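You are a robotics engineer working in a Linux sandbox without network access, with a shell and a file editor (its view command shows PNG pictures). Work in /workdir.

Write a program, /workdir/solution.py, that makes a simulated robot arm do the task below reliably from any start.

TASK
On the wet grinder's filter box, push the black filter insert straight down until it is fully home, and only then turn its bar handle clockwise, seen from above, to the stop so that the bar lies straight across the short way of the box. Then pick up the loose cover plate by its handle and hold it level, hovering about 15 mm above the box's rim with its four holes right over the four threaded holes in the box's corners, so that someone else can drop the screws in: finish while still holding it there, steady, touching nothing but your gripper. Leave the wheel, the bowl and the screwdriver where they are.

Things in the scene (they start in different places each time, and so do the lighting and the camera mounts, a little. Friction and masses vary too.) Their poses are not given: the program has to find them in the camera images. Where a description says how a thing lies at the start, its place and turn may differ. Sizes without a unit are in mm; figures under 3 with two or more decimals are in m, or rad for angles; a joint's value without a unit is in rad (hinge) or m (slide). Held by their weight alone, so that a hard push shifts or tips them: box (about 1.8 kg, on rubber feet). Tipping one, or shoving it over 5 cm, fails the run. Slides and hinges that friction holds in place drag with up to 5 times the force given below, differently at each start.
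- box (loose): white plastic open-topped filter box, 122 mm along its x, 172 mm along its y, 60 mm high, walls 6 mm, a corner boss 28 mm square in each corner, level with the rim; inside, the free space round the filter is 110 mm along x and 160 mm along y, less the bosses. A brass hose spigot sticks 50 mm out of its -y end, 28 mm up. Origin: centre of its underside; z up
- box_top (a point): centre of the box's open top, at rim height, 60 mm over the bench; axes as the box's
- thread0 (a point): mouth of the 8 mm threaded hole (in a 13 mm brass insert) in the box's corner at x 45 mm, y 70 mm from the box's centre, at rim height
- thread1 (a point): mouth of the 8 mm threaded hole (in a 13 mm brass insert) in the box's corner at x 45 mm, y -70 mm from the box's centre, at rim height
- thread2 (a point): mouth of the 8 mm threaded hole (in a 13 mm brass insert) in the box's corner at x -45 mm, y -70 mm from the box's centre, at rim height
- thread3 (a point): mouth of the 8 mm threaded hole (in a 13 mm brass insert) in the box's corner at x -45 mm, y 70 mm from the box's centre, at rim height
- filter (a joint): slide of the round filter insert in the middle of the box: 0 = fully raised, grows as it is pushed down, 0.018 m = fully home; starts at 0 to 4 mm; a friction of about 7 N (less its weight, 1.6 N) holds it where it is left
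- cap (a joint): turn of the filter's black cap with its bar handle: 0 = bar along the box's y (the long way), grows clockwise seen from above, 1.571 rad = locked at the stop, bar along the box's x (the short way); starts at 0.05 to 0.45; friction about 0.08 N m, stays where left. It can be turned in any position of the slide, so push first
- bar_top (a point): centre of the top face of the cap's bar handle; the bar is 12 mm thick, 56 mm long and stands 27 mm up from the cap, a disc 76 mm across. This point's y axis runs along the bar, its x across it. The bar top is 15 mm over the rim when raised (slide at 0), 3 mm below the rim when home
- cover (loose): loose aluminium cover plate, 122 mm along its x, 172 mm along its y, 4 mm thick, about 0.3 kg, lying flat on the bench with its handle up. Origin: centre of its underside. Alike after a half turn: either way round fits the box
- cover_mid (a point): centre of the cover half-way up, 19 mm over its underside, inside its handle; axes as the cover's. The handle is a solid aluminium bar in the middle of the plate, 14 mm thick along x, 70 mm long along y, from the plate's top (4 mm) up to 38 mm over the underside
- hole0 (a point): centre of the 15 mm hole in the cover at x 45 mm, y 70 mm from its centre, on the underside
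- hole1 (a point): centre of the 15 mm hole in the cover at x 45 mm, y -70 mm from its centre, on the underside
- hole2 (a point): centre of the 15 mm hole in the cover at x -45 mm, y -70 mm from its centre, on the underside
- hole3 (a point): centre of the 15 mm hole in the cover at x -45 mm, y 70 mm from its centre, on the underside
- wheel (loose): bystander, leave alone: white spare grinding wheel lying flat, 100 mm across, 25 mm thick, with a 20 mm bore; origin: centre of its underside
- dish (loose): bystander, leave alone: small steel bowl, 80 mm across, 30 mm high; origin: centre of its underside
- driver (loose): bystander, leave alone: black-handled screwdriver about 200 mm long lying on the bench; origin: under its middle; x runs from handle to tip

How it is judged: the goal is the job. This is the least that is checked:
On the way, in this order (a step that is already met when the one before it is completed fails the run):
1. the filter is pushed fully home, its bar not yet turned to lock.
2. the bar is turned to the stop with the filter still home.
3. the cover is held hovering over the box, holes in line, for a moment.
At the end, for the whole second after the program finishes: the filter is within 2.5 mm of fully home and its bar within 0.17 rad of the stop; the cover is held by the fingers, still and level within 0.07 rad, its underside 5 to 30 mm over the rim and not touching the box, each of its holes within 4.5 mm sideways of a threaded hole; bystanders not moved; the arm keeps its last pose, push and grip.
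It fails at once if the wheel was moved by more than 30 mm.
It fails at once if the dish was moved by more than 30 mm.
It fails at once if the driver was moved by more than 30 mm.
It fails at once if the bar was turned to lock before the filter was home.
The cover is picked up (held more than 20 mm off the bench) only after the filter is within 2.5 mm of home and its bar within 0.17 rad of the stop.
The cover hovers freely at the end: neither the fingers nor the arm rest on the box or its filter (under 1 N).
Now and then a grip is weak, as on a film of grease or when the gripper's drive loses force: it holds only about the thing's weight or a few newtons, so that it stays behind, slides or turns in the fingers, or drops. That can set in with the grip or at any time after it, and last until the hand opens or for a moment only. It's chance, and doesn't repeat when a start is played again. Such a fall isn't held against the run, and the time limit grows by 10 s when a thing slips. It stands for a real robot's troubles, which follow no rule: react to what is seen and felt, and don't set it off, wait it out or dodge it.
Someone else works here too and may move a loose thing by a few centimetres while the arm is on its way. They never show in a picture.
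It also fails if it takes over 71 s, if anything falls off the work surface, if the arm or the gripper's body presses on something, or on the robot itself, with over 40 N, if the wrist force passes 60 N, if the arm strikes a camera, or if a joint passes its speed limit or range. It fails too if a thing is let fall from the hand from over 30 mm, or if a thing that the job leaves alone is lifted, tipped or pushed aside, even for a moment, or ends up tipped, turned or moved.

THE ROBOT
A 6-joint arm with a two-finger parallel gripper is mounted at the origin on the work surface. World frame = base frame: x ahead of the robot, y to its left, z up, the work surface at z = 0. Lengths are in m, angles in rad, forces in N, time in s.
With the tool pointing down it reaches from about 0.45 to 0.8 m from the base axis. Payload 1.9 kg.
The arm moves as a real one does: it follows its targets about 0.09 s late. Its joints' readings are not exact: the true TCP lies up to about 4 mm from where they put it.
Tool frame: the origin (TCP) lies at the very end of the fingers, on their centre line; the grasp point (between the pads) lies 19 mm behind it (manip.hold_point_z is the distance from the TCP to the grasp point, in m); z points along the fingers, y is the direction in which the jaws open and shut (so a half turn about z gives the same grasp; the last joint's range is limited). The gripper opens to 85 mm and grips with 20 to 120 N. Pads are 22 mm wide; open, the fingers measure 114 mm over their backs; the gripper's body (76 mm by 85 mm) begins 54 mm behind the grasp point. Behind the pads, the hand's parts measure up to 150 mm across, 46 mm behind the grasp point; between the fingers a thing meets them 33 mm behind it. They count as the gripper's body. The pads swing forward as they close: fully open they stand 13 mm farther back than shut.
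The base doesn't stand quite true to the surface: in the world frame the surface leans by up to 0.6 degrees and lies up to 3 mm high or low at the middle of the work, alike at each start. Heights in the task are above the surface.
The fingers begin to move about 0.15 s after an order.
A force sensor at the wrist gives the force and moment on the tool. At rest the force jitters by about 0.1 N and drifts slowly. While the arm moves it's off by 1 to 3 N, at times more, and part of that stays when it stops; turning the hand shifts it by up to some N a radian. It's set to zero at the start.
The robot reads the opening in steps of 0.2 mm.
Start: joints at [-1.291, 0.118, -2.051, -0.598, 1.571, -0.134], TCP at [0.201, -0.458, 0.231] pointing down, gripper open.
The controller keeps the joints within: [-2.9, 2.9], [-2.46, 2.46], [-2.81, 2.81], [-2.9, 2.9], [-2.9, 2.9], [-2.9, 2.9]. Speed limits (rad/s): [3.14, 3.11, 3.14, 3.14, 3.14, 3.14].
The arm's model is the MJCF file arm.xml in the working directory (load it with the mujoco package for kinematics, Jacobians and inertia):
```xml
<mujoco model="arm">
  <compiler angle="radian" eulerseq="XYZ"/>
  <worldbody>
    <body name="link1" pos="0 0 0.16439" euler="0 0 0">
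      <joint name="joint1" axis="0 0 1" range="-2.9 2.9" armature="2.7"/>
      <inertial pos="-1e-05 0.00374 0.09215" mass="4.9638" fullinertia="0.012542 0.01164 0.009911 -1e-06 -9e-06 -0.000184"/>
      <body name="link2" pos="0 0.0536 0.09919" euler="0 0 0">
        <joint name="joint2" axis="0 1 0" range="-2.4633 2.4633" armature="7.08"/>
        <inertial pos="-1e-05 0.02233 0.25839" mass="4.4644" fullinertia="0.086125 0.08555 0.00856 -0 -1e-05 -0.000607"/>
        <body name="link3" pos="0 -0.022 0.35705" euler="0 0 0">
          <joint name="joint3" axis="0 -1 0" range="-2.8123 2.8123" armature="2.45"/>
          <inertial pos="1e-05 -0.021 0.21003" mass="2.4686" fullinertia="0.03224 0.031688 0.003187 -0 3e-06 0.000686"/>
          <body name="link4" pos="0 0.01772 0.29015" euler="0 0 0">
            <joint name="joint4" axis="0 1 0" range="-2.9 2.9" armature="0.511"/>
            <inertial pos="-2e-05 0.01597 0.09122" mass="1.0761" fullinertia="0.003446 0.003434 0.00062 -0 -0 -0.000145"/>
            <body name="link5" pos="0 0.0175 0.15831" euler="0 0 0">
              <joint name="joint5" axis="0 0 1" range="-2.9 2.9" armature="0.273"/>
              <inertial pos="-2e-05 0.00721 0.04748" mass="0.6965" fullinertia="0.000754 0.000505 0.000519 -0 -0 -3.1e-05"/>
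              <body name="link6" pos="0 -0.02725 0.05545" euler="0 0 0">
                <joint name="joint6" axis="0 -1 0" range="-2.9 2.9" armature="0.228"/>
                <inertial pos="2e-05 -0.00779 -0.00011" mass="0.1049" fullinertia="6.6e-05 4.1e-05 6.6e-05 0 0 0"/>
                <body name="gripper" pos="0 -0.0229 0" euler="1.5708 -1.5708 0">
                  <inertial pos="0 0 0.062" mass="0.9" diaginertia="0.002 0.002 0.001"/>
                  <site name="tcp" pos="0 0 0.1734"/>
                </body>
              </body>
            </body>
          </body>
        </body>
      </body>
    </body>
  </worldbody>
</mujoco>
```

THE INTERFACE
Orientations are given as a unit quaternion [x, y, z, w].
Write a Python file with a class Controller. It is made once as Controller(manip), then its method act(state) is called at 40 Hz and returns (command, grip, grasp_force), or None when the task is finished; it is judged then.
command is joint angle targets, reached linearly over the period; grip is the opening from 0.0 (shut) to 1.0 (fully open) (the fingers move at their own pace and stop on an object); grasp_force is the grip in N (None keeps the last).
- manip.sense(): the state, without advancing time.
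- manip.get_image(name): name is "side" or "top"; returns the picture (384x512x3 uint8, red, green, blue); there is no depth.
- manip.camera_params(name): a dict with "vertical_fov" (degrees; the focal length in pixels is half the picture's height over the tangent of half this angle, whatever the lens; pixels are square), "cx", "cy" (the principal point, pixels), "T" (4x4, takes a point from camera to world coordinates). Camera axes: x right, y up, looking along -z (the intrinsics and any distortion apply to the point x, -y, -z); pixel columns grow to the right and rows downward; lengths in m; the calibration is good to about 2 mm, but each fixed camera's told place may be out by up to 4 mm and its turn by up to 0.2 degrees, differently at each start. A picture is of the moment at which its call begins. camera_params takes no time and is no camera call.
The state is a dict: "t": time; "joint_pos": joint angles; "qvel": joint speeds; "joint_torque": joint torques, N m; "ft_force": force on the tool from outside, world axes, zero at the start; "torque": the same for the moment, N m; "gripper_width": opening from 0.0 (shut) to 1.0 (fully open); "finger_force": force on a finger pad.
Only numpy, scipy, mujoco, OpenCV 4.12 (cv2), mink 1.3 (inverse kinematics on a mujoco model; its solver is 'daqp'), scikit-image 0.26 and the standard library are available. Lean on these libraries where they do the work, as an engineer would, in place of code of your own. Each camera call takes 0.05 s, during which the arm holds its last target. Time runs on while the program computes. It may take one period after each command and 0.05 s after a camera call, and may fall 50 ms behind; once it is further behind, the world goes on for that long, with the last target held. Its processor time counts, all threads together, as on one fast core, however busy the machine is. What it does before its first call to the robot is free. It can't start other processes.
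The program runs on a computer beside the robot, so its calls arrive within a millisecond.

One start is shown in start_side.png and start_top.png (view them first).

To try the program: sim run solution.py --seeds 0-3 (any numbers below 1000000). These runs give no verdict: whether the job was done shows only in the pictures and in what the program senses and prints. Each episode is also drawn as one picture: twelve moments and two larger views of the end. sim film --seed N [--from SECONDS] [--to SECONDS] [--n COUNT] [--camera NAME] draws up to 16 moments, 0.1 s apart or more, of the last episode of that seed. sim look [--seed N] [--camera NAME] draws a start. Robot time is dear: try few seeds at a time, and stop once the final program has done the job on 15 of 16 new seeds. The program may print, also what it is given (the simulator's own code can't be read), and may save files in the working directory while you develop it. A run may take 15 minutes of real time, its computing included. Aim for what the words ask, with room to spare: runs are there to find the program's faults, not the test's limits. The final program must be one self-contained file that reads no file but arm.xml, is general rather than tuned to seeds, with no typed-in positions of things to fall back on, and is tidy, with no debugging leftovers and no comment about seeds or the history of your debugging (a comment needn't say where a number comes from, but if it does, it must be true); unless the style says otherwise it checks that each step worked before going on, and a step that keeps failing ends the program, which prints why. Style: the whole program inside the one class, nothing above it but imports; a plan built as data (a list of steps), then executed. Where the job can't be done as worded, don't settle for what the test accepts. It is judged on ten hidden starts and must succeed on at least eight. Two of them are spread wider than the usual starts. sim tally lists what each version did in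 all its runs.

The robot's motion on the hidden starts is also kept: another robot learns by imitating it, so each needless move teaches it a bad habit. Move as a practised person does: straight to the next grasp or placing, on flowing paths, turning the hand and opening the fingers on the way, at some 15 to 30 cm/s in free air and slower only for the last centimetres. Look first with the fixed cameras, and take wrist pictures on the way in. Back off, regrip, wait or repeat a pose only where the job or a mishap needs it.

View /workdir/start_side.png

View /workdir/start_top.png

```bash
cd /workdir; ls -la; cat arm.xml; sim --help; nproc; python -V
```

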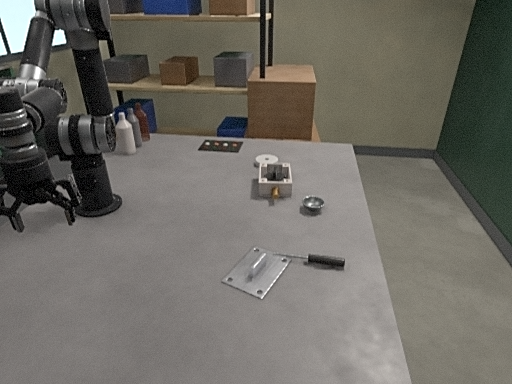

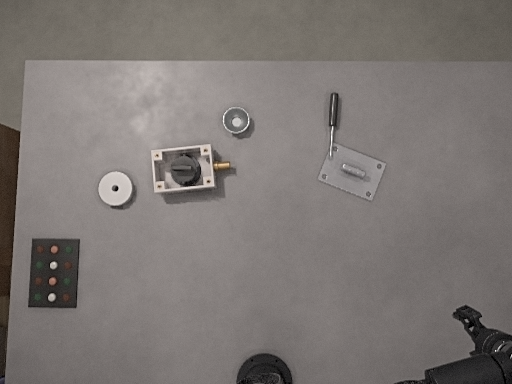

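```text
total 536
drwxr-xr-x  3 agent agent   4096 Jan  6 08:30 .
drwxr-xr-x 23 root  root    4096 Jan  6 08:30 ..
-rw-r--r--  1 agent agent   2075 Jan  1  1970 arm.xml
drwxr-xr-x  2 agent agent   4096 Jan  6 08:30 pics
-rw-r--r--  1 agent agent 294888 Jan  1  1970 start_side.png
-rw-r--r--  1 agent agent 233610 Jan  1  1970 start_top.png
<mujoco model="arm">
  <compiler angle="radian" eulerseq="XYZ"/>
  <worldbody>
    <body name="link1" pos="0 0 0.16439" euler="0 0 0">
      <joint name="joint1" axis="0 0 1" range="-2.9 2.9" armature="2.7"/>
      <inertial pos="-1e-05 0.00374 0.09215" mass="4.9638" fullinertia="0.012542 0.01164 0.009911 -1e-06 -9e-06 -0.000184"/>
      <body name="link2" pos="0 0.0536 0.09919" euler="0 0 0">
        <joint name="joint2" axis="0 1 0" range="-2.4633 2.4633" armature="7.08"/>
        <inertial pos="-1e-05 0.02233 0.25839" mass="4.4644" fullinertia="0.086125 0.08555 0.00856 -0 -1e-05 -0.000607"/>
        <body name="link3" pos="0 -0.022 0.35705" euler="0 0 0">
          <joint name="joint3" axis="0 -1 0" range="-2.8123 2.8123" armature="2.45"/>
          <inertial pos="1e-05 -0.021 0.21003" mass="2.4686" fullinertia="0.03224 0.031688 0.003187 -0 3e-06 0.000686"/>
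          <body name="link4" pos="0 0.01772 0.29015" euler="0 0 0">
            <joint name="joint4" axis="0 1 0" range="-2.9 2.9" armature="0.511"/>
            <inertial pos="-2e-05 0.01597 0.09122" mass="1.0761" fullinertia="0.003446 0.003434 0.00062 -0 -0 -0.000145"/>
            <body name="link5" pos="0 0.0175 0.15831" euler="0 0 0">
              <joint name="joint5" axis="0 0 1" range="-2.9 2.9" armature="0.273"/>
              <inertial pos="-2e-05 0.00721 0.04748" mass="0.6965" fullinertia="0.000754 0.000505 0.000519 -0 -0 -3.1e-05"/>
              <body name="link6" pos="0 -0.02725 0.05545" euler="0 0 0">
                <joint name="joint6" axis="0 -1 0" range="-2.9 2.9" armature="0.228"/>
                <inertial pos="2e-05 -0.00779 -0.00011" mass="0.1049" fullinertia="6.6e-05 4.1e-05 6.6e-05 0 0 0"/>
                <body name="gripper" pos="0 -0.0229 0" euler="1.5708 -1.5708 0">
                  <inertial pos="0 0 0.062" mass="0.9" diaginertia="0.002 0.002 0.001"/>
                  <site name="tcp" pos="0 0 0.1734"/>
                </body>
              </body>
            </body>
          </body>
        </body>
      </body>
    </body>
  </worldbody>
</mujoco>usage: sim [-h] {run,look,film,tally} ...

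positional arguments:
  {run,look,film,tally}

options:
  -h, --help            show this help message and exit
4
Python 3.13.15
```

```bash
cd /workdir; sim run --help; sim look --help; sim film --help; sim tally; ls pics
cat > probe.py <<'E'
import numpy as np, cv2, pickle, time
class Controller:
    def __init__(s, m):
        s.m=m
        print([a for a in dir(m) if not a.startswith('_')], m.hold_point_z)
        d={}
        for n in ('side','top'):
            d[n]=(m.camera_params(n),[m.get_image(n) for _ in range(3)])
            print(d[n][0])
        print(m.sense())
        pickle.dump(d,open('data/p_%d.pkl'%time.time_ns(),'wb'))
    def act(s,st):
        return None
E
mkdir -p data; time sim run probe.py --seeds 0-1; ls data pics
```

```text
usage: sim run [-h] [--seeds SEEDS] [--film] program

positional arguments:
  program

options:
  -h, --help     show this help message and exit
  --seeds SEEDS
  --film
usage: sim look [-h] [--seed SEED] [--camera CAMERA]

options:
  -h, --help       show this help message and exit
  --seed SEED
  --camera CAMERA
usage: sim film [-h] [--seed SEED] [--from START] [--to STOP] [--n N]
                [--camera CAMERA]

options:
  -h, --help       show this help message and exit
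  --seed SEED
  --from START
  --to STOP
  --n N
  --camera CAMERA
no runs yet
seed 0: ran (1.6 s)
  peaks (forces smoothed over 0.04 s; joint_speed as a share of its limit): {'wrist_N': 0.02, 'joint_speed': 0.0}
  printed:
    ['IKError', 'camera_params', 'get_image', 'hold_point_z', 'sense'] 0.0187
    {'vertical_fov': 57.24563517695799, 'cx': 257.4663745145336, 'cy': 193.0469650143966, 'T': array([[ 0.98973507, -0.07337942,  0.12263744,  0.70765702],
           [ 0.14272409,  0.46325141, -0.87465877, -0.99137001],
           [ 0.00736999,  0.88318378,  0.46896918,  0.60867785],
           [ 0.        ,  0.        ,  0.        ,  1.        ]])}
    {'vertical_fov': 50.10432592230807, 'cx': 255.64070610176776, 'cy': 188.84742261723525, 'T': array([[-0.00591699,  0.99229445, -0.12376071,  0.42351965],
           [-0.99996605, -0.00658123, -0.00495902, -0.0031775 ],
           [-0.00573531,  0.12372717,  0.9922997 ,  1.20555387],
           [ 0.        ,  0.        ,  0.        ,  1.        ]])}
    {'t': 0.3, 'joint_pos': array([-1.29098861,  0.11820223, -2.05138307, -0.59757069,  1.57079735,
           -0.13399844]), 'qvel': array([-1.09109955e-04,  4.50843553e-04,  2.45437163e-04, -1.41038750e-04,
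           -9.06359228e-05, -7.42294206e-05]), 'joint_torque': array([-1.91818565e-02, -2.69772386e+01,  1.93486014e+01, -4.39925822e+00,
           -2.51510327e-03, -1.40483871e-02]), 'ft_force': array([-0.05265643,  0.00932738, -0.01736343]), 'torque': array([-0.00202372,  0.00029619,  0.00532765]), 'finger_force': 0.0, 'gripper_width': 1.0006908665105385}
seed 1: ran (1.6 s)
  peaks (forces smoothed over 0.04 s; joint_speed as a share of its limit): {'wrist_N': 0.02, 'joint_speed': 0.0}
  printed:
    ['IKError', 'camera_params', 'get_image', 'hold_point_z', 'sense'] 0.0187
    {'vertical_fov': 57.24563517695799, 'cx': 257.4663745145336, 'cy': 193.0469650143966, 'T': array([[ 0.99156495, -0.03767439,  0.12401447,  0.70722508],
           [ 0.12680995,  0.47983049, -0.86814857, -0.97694472],
           [-0.02679896,  0.87655196,  0.48056058,  0.62297113],
           [ 0.        ,  0.        ,  0.        ,  1.        ]])}
    {'vertical_fov': 50.10432592230807, 'cx': 255.64070610176776, 'cy': 188.84742261723525, 'T': array([[-0.02010648,  0.99096094, -0.13263537,  0.40857839],
           [-0.99974844, -0.02124662, -0.0071862 ,  0.00646214],
           [-0.00993929,  0.13245751,  0.99113885,  1.22833763],
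           [ 0.        ,  0.        ,  0.        ,  1.        ]])}
    {'t': 0.3, 'joint_pos': array([-1.2910055 ,  0.11818632, -2.05136089, -0.59753215,  1.57081127,
           -0.13399065]), 'qvel': array([ 9.66883683e-06, -2.00842806e-04,  2.46676855e-04, -6.96081019e-04,
           -2.07698990e-04,  1.31112436e-04]), 'joint_torque': array([-1.46537235e-02, -2.69594095e+01,  1.93356753e+01, -4.37107680e+00,
            9.08460594e-03, -1.60352510e-02]), 'ft_force': array([-0.05754526, -0.02371321,  0.01129425]), 'torque': array([-0.00117626, -0.00716827, -0.00892603]), 'finger_force': 0.0, 'gripper_width': 1.0006908665105385}
2 run
data:
p_1799224283504890884.pkl
p_1799224283559144924.pkl

pics:

real	0m3.192s
user	0m0.016s
sys	0m0.008s
```

```bash
cd /workdir; sim look --seed 2; sim run probe.py --seeds 2-11 | grep -c ran; ls pics data; python - <<'E'
import pickle,glob,cv2,numpy as np
fs=sorted(glob.glob('data/p_*.pkl'))
for n in('top','side'):
    ims=[pickle.load(open(f,'rb'))[n][1][0] for f in fs]
    M=np.vstack([np.hstack(ims[i:i+3]) for i in range(0,12,3)])
    cv2.imwrite(f'm_{n}.png',M[...,::-1])
E
```

View /workdir/m_top.png

View /workdir/m_side.png

```text
picture: /workdir/pics/look_1.png
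10
data:
p_1799224283504890884.pkl
p_1799224283559144924.pkl
p_1799224296128756035.pkl
p_1799224296802308658.pkl
p_1799224296827848676.pkl
p_1799224297139717101.pkl
p_1799224300214240682.pkl
p_1799224300705052244.pkl
p_1799224300910930671.pkl
p_1799224301066760633.pkl
p_1799224303670516613.pkl
p_1799224304037066929.pkl

pics:
look_1.png
```

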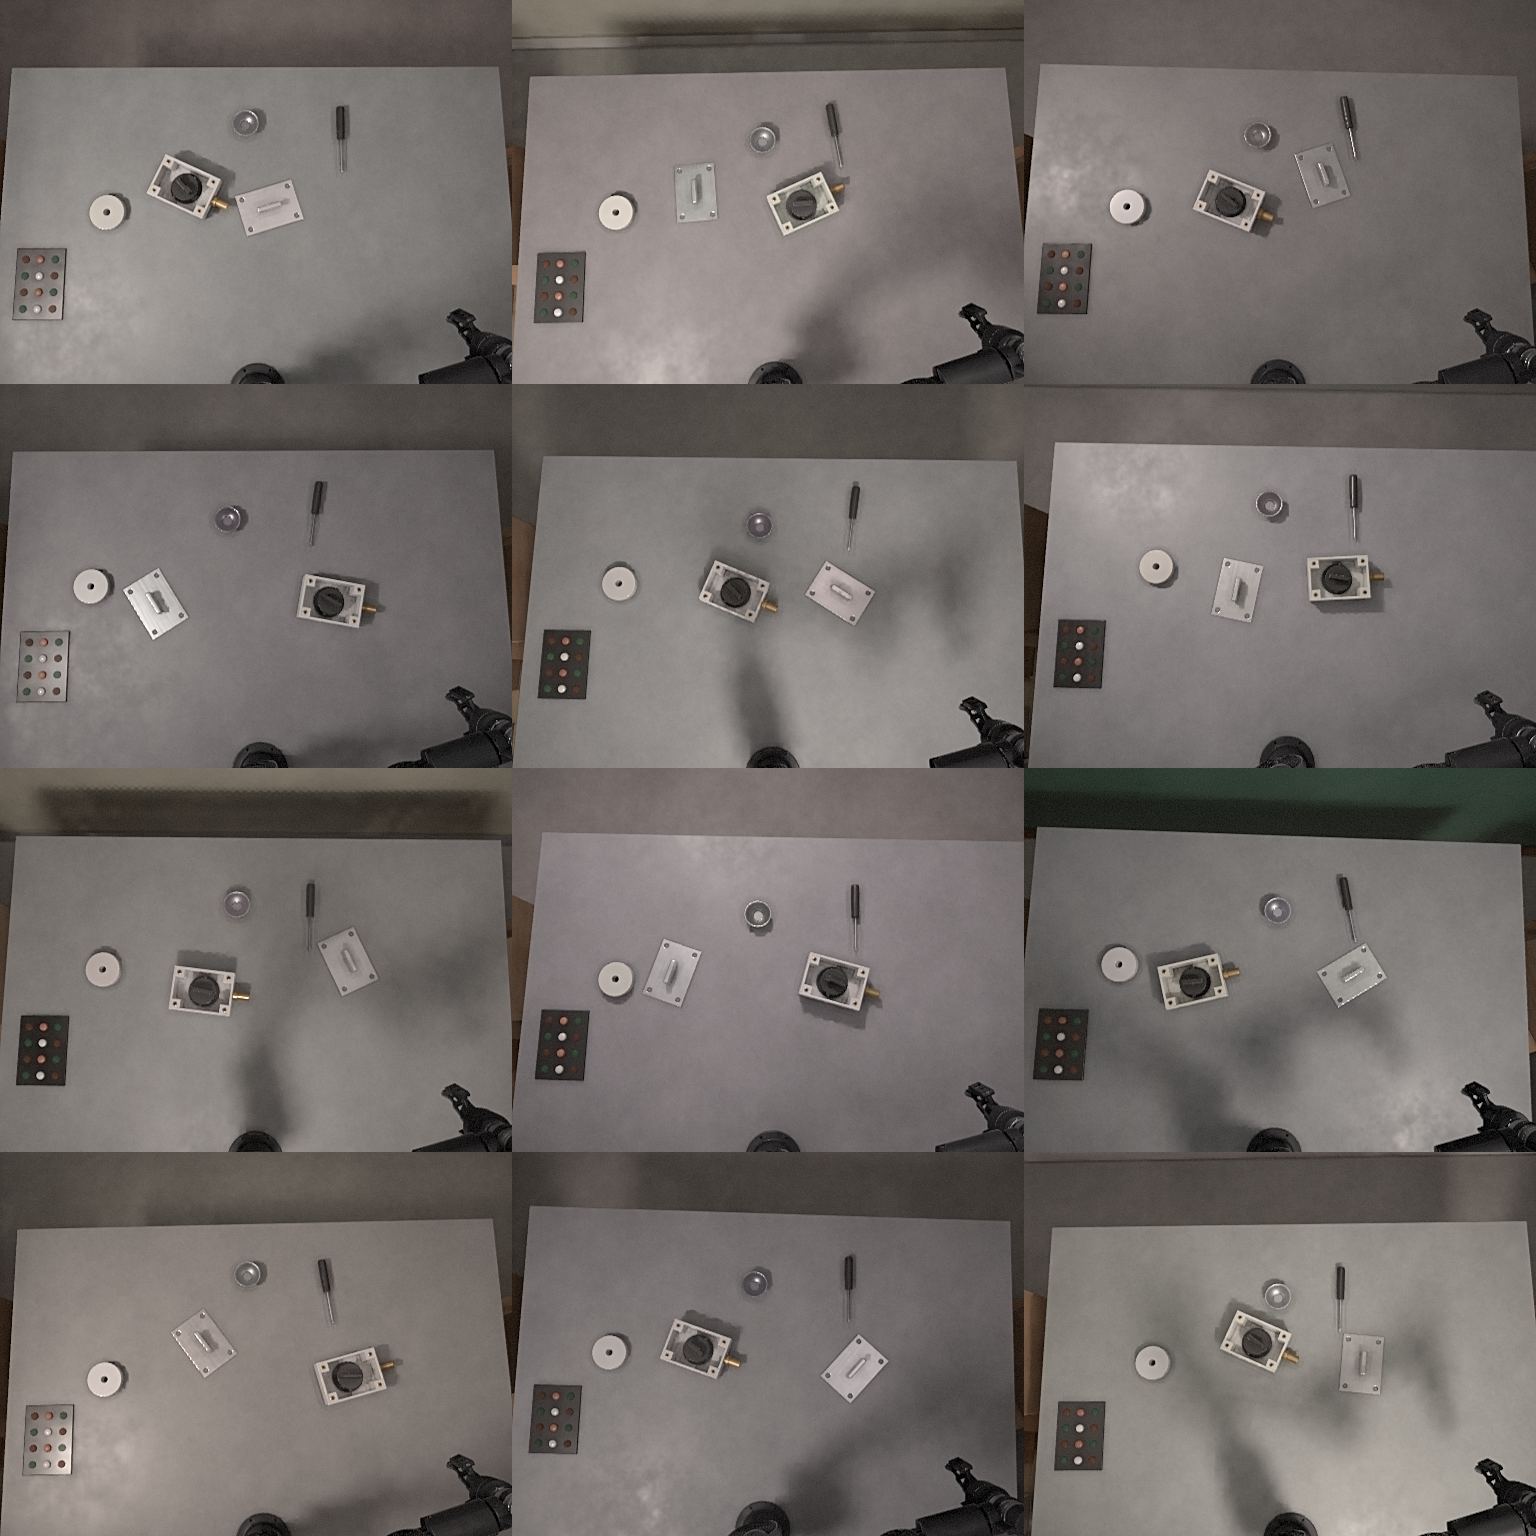

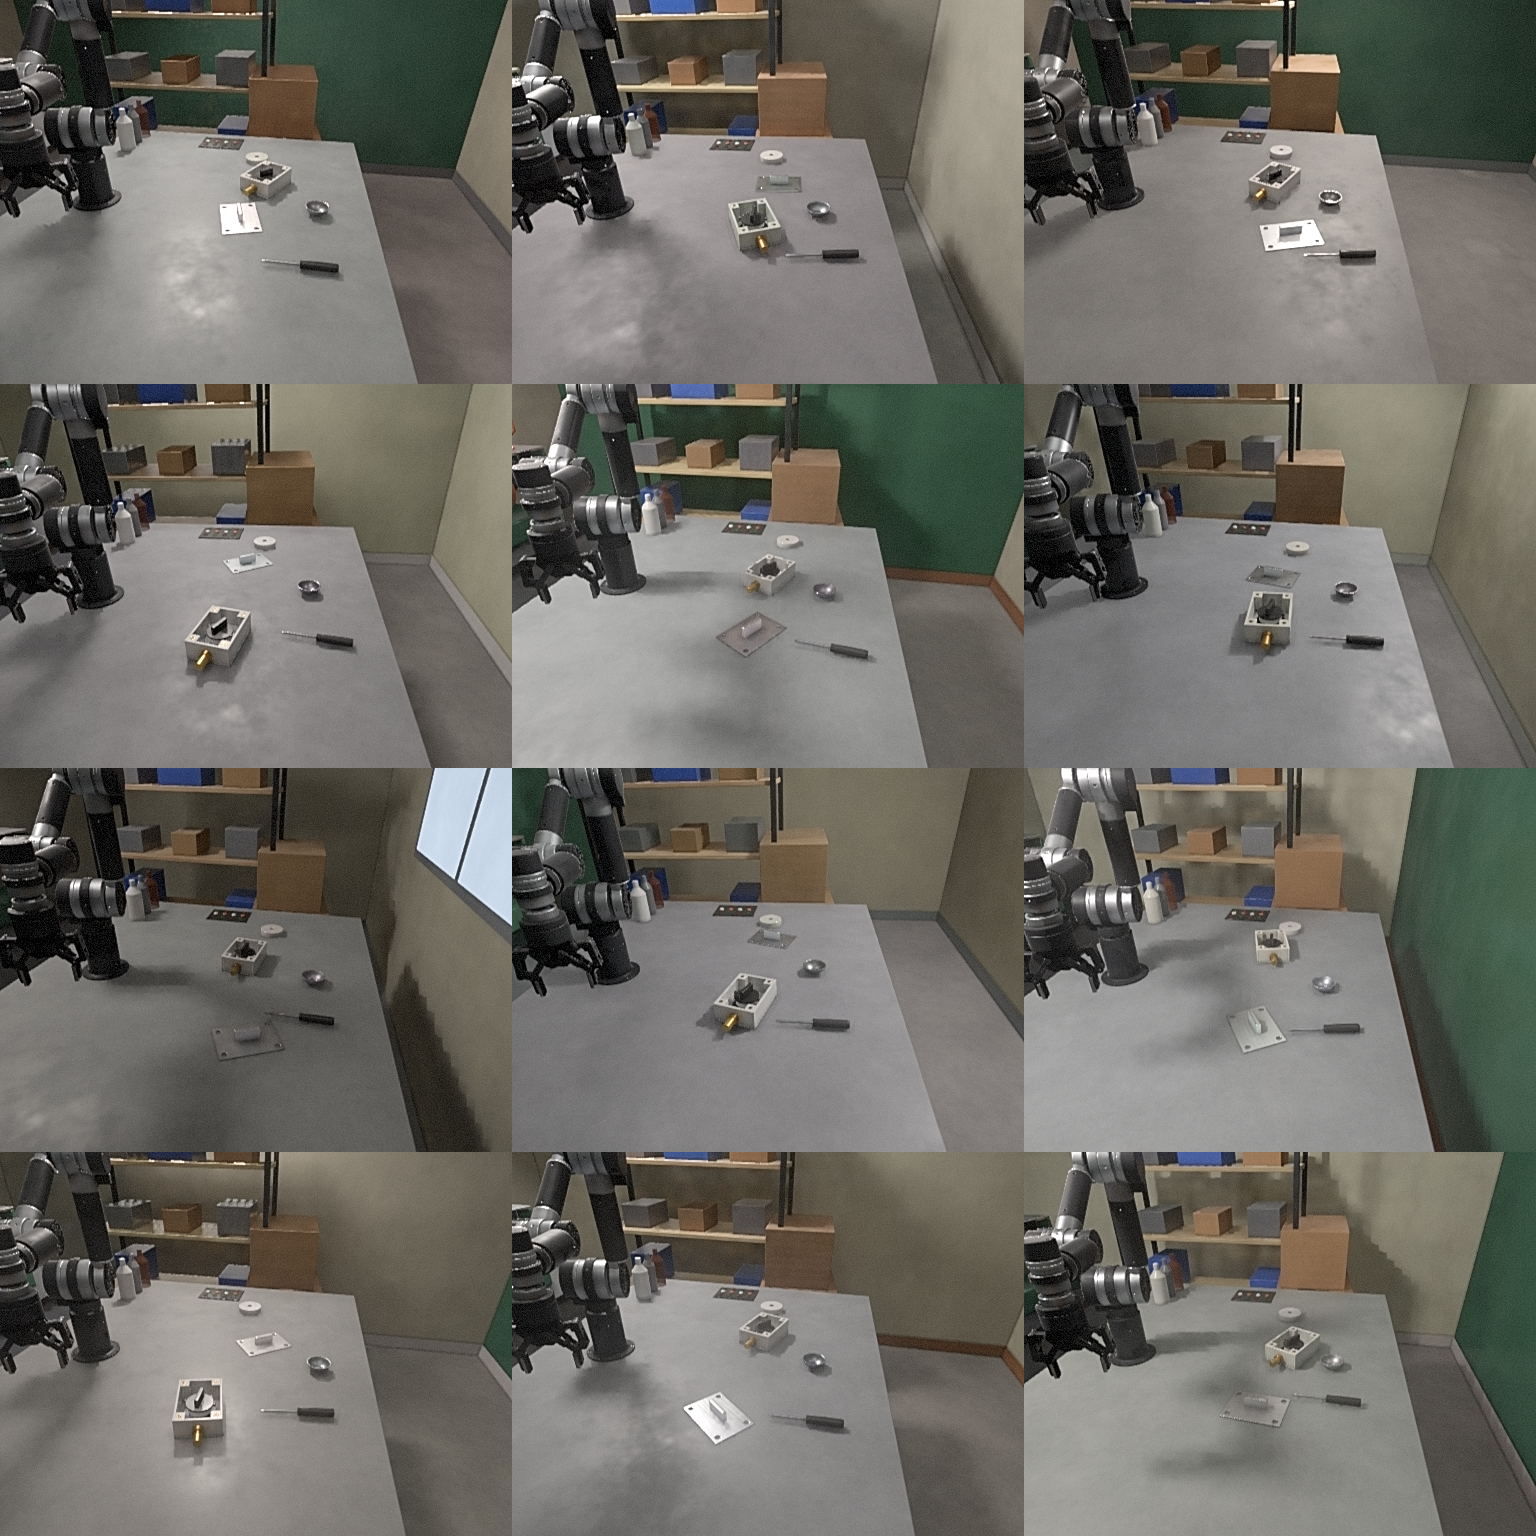

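```bash
cd /workdir; cat > zoom.py <<'E'
import pickle,glob,cv2,numpy as np
fs=sorted(glob.glob('data/p_*.pkl'))
B=[(185,186),(290,204),(208,202),(330,216),(222,207),(313,194),(203,220),(321,214),(168,212),(349,224),(185,196),(232,189)]
C=[(269,208),(184,193),(298,176),(156,220),(329,209),(214,206),(348,192),(160,204),(328,206),(203,192),(342,216),(338,212)]
for nm,P in(('b',B),('c',C)):
  ims=[]
  for f,(x,y) in zip(fs,P):
    im=pickle.load(open(f,'rb'))['top'][1][0]
    ims.append(cv2.resize(im[y-48:y+48,x-48:x+48],None,fx=4,fy=4,interpolation=cv2.INTER_CUBIC))
  cv2.imwrite(f'z_{nm}.png',np.vstack([np.hstack(ims[i:i+4]) for i in range(0,12,4)])[...,::-1])
d=pickle.load(open(fs[0],'rb'))
for n in d: 
  a=np.array(d[n][1],float);print((a[0]-a[1]).std((0,1))/1.414)
E
python zoom.py
```

View /workdir/z_b.png

View /workdir/z_c.png

```text
[3.84660622 3.84239415 3.84323476]
[1.89477305 1.89754992 1.893096  ]
```

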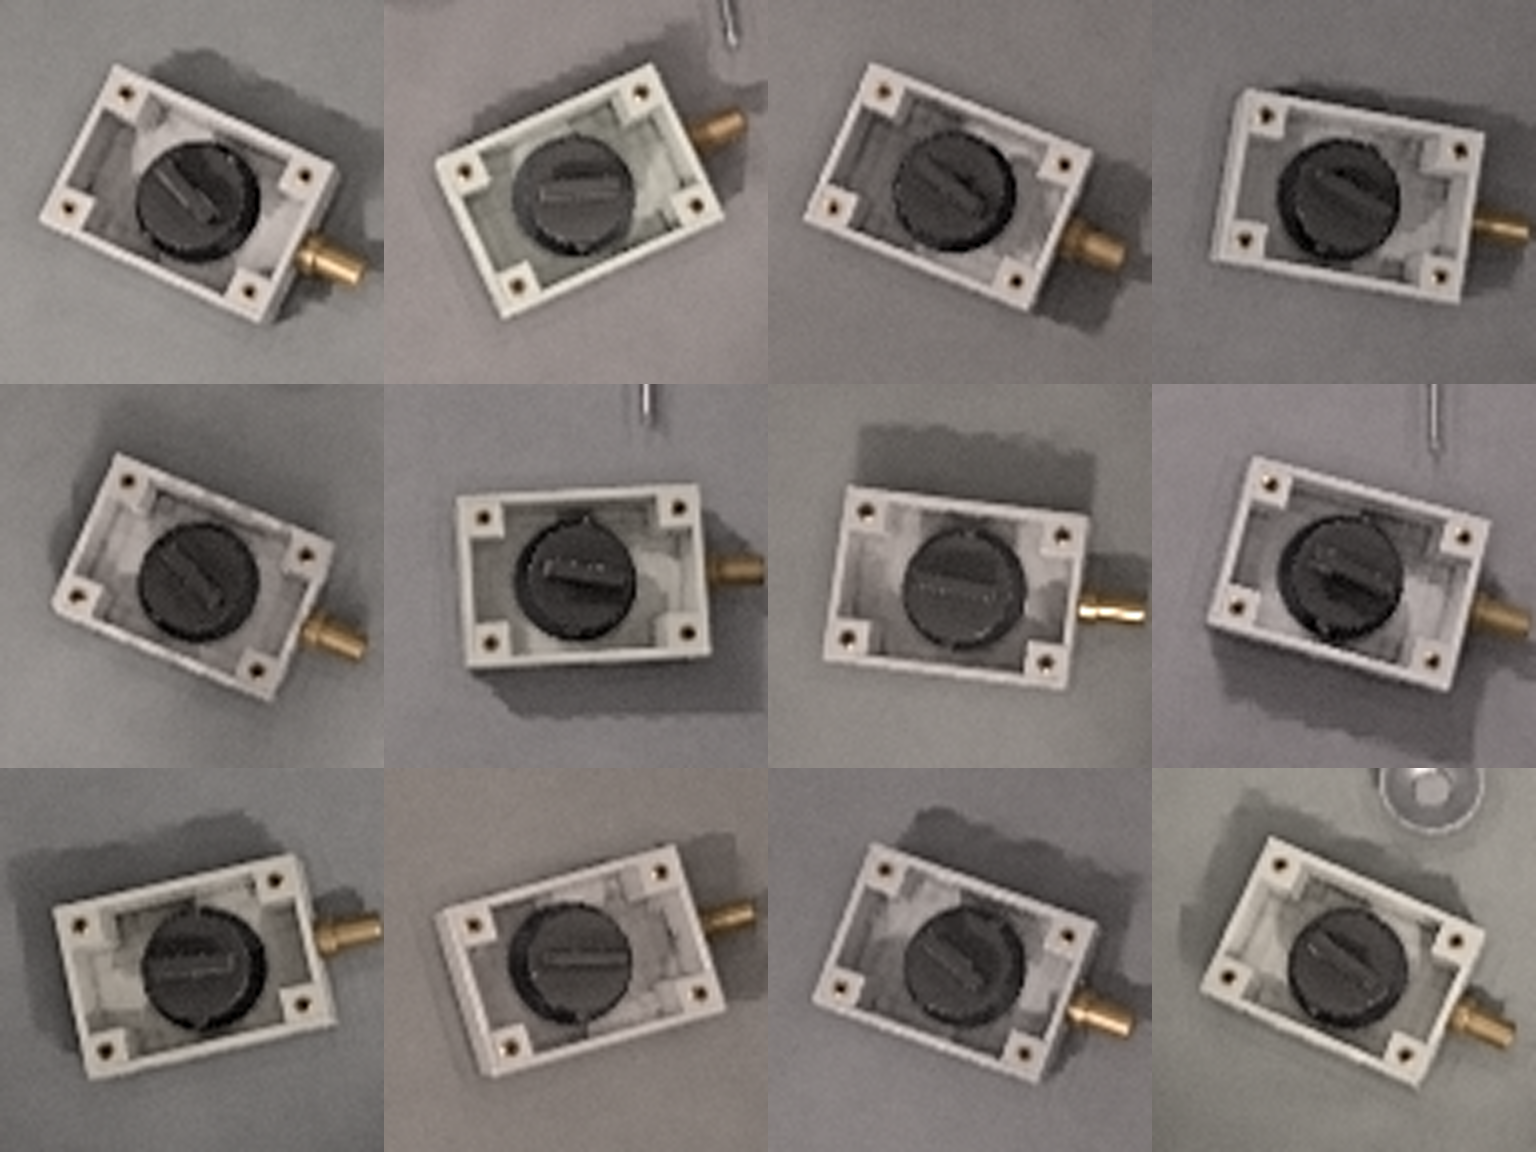

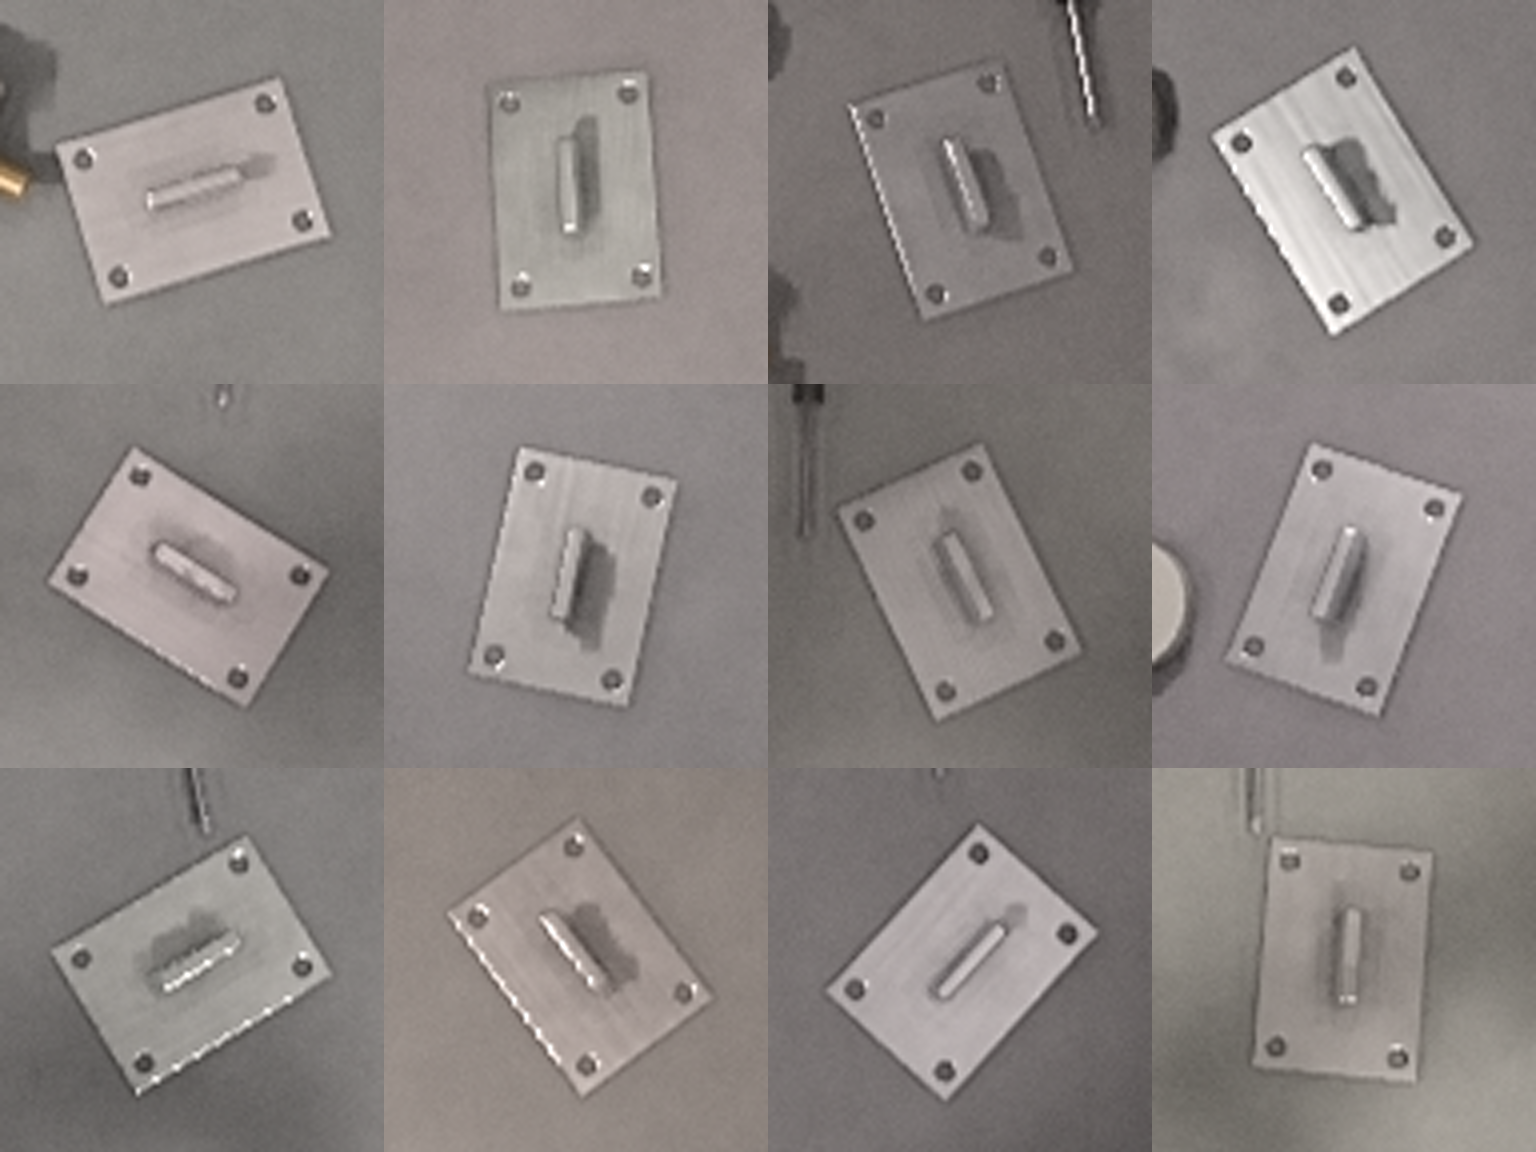

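```bash
cd /workdir; cat > v0.py <<'E'
import pickle,glob,cv2,numpy as np,time
from scipy.optimize import minimize
cv2.setNumThreads(1)
def proj(cam,P):
    T=cam['T'];f=192/np.tan(np.radians(cam['vertical_fov'])/2)
    c=(P-T[:3,3])@T[:3,:3]
    return np.stack([cam['cx']+f*c[...,0]/-c[...,2],cam['cy']+f*c[...,1]/c[...,2]],-1)
def rect(cam,im,c,z,nx,ny,res,yaw=0):
    X,Y=np.meshgrid((np.arange(nx)-(nx-1)/2)*res,(np.arange(ny)-(ny-1)/2)*res)
    co,si=np.cos(yaw),np.sin(yaw)
    uv=proj(cam,np.stack([c[0]+co*X-si*Y,c[1]+si*X+co*Y,0*X+z],-1)).astype('f4')
    return cv2.remap(im,uv,None,cv2.INTER_CUBIC)
def boxT(yaw,res,n):
    X,Y=np.meshgrid((np.arange(n*3)-(n*3-1)/2)*res/3,(np.arange(n*3)-(n*3-1)/2)*res/3)
    co,si=np.cos(yaw),np.sin(yaw);x=abs(co*X+si*Y);y=abs(-si*X+co*Y)
    t=((x<.061)&(y<.086)&((x>.055)|(y>.08)|((x>.033)&(y>.058)))&(np.hypot(x-.045,y-.07)>.005)).astype('f4')-(np.hypot(x,y)<.038)
    return cv2.resize(t.astype('f4'),(n,n),interpolation=cv2.INTER_AREA)
if __name__=='__main__':
  out=[];acc=0
  for f in sorted(glob.glob('data/p_*.pkl')):
    d=pickle.load(open(f,'rb'));cam,ims=d['top'];im=np.mean(ims,0).astype('f4');g=im.mean(2)
    R=rect(cam,g,(.6,0),.06,201,361,.003);best=(-1,)
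    for yaw in np.arange(-1.57,1.57,.06):
        r=cv2.matchTemplate(R,boxT(yaw,.003,73),cv2.TM_CCOEFF_NORMED);_,m,_,l=cv2.minMaxLoc(r)
        best=max(best,(m,.6+(l[0]+36-100)*.003,(l[1]+36-180)*.003,yaw))
    T=boxT(0,.0015,147);T=T-cv2.GaussianBlur(T,(0,0),3)
    p=minimize(lambda p:-(rect(cam,g,p[:2],.06,147,147,.0015,p[2]*10)*T).sum(),np.array(best[1:])/[1,1,10],method='Nelder-Mead',options=dict(initial_simplex=np.array(best[1:])/[1,1,10]+np.vstack([np.zeros(3),np.eye(3)*.002]),xatol=2e-5,fatol=1)).x*[1,1,10]
    print(np.round(best,3),p.round(4));out.append(p)
    acc=acc+rect(cam,im,p[:2],.06,801,801,.00025,p[2])/12
  np.save('box0.npy',out);cv2.imwrite('avg.png',acc[...,::-1])
E
python v0.py
python - <<'E'
import mujoco,numpy as np
m=mujoco.MjModel.from_xml_path('/workdir/arm.xml');d=mujoco.MjData(m);d.qpos[:]=[-1.291, 0.118, -2.051, -0.598, 1.571, -0.134];mujoco.mj_forward(m,d)
print(d.site_xpos,d.site_xmat.reshape(3,3).round(3),d.xpos.round(3))
E
```

View /workdir/avg.png

```text
[ 0.69   0.576  0.207 -0.43 ] [ 0.5767  0.2065 -0.437 ]
[ 0.739  0.522 -0.084  0.41 ] [ 0.5228 -0.0833  0.4037]
[ 0.751  0.534  0.15  -0.37 ] [ 0.5342  0.1492 -0.367 ]
[ 0.747  0.474 -0.207 -0.19 ] [ 0.4748 -0.2072 -0.1966]
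[ 0.728  0.516  0.117 -0.37 ] [ 0.5169  0.1184 -0.3829]
[ 0.712  0.537 -0.138  0.05 ] [ 0.5377 -0.1389  0.0733]
[ 0.69   0.474  0.153 -0.13 ] [ 0.4736  0.1528 -0.1105]
[ 0.713  0.501 -0.162 -0.25 ] [ 0.4999 -0.1614 -0.2457]
[0.725 0.489 0.243 0.23 ] [0.4894 0.2438 0.2557]
[ 0.718  0.465 -0.258  0.23 ] [ 0.4664 -0.2591  0.2474]
[ 0.7    0.516  0.207 -0.31 ] [ 0.5176  0.2066 -0.3189]
[ 0.741  0.564  0.096 -0.43 ] [ 0.5659  0.0951 -0.4237]
[[ 0.20110684 -0.45777818  0.23115299]] [[ 0.402 -0.916  0.   ]
 [-0.916 -0.402  0.   ]
 [-0.    -0.    -1.   ]] [[ 0.     0.     0.   ]
 [ 0.     0.     0.164]
 [ 0.052  0.015  0.264]
 [ 0.042 -0.032  0.618]
 [ 0.125 -0.257  0.455]
 [ 0.186 -0.405  0.455]
 [ 0.201 -0.458  0.427]
 [ 0.201 -0.458  0.405]]
[ WARN:0@2.627] global loadsave.cpp:1063 imwrite_ Unsupported depth image for selected encoder is fallbacked to CV_8U.
```

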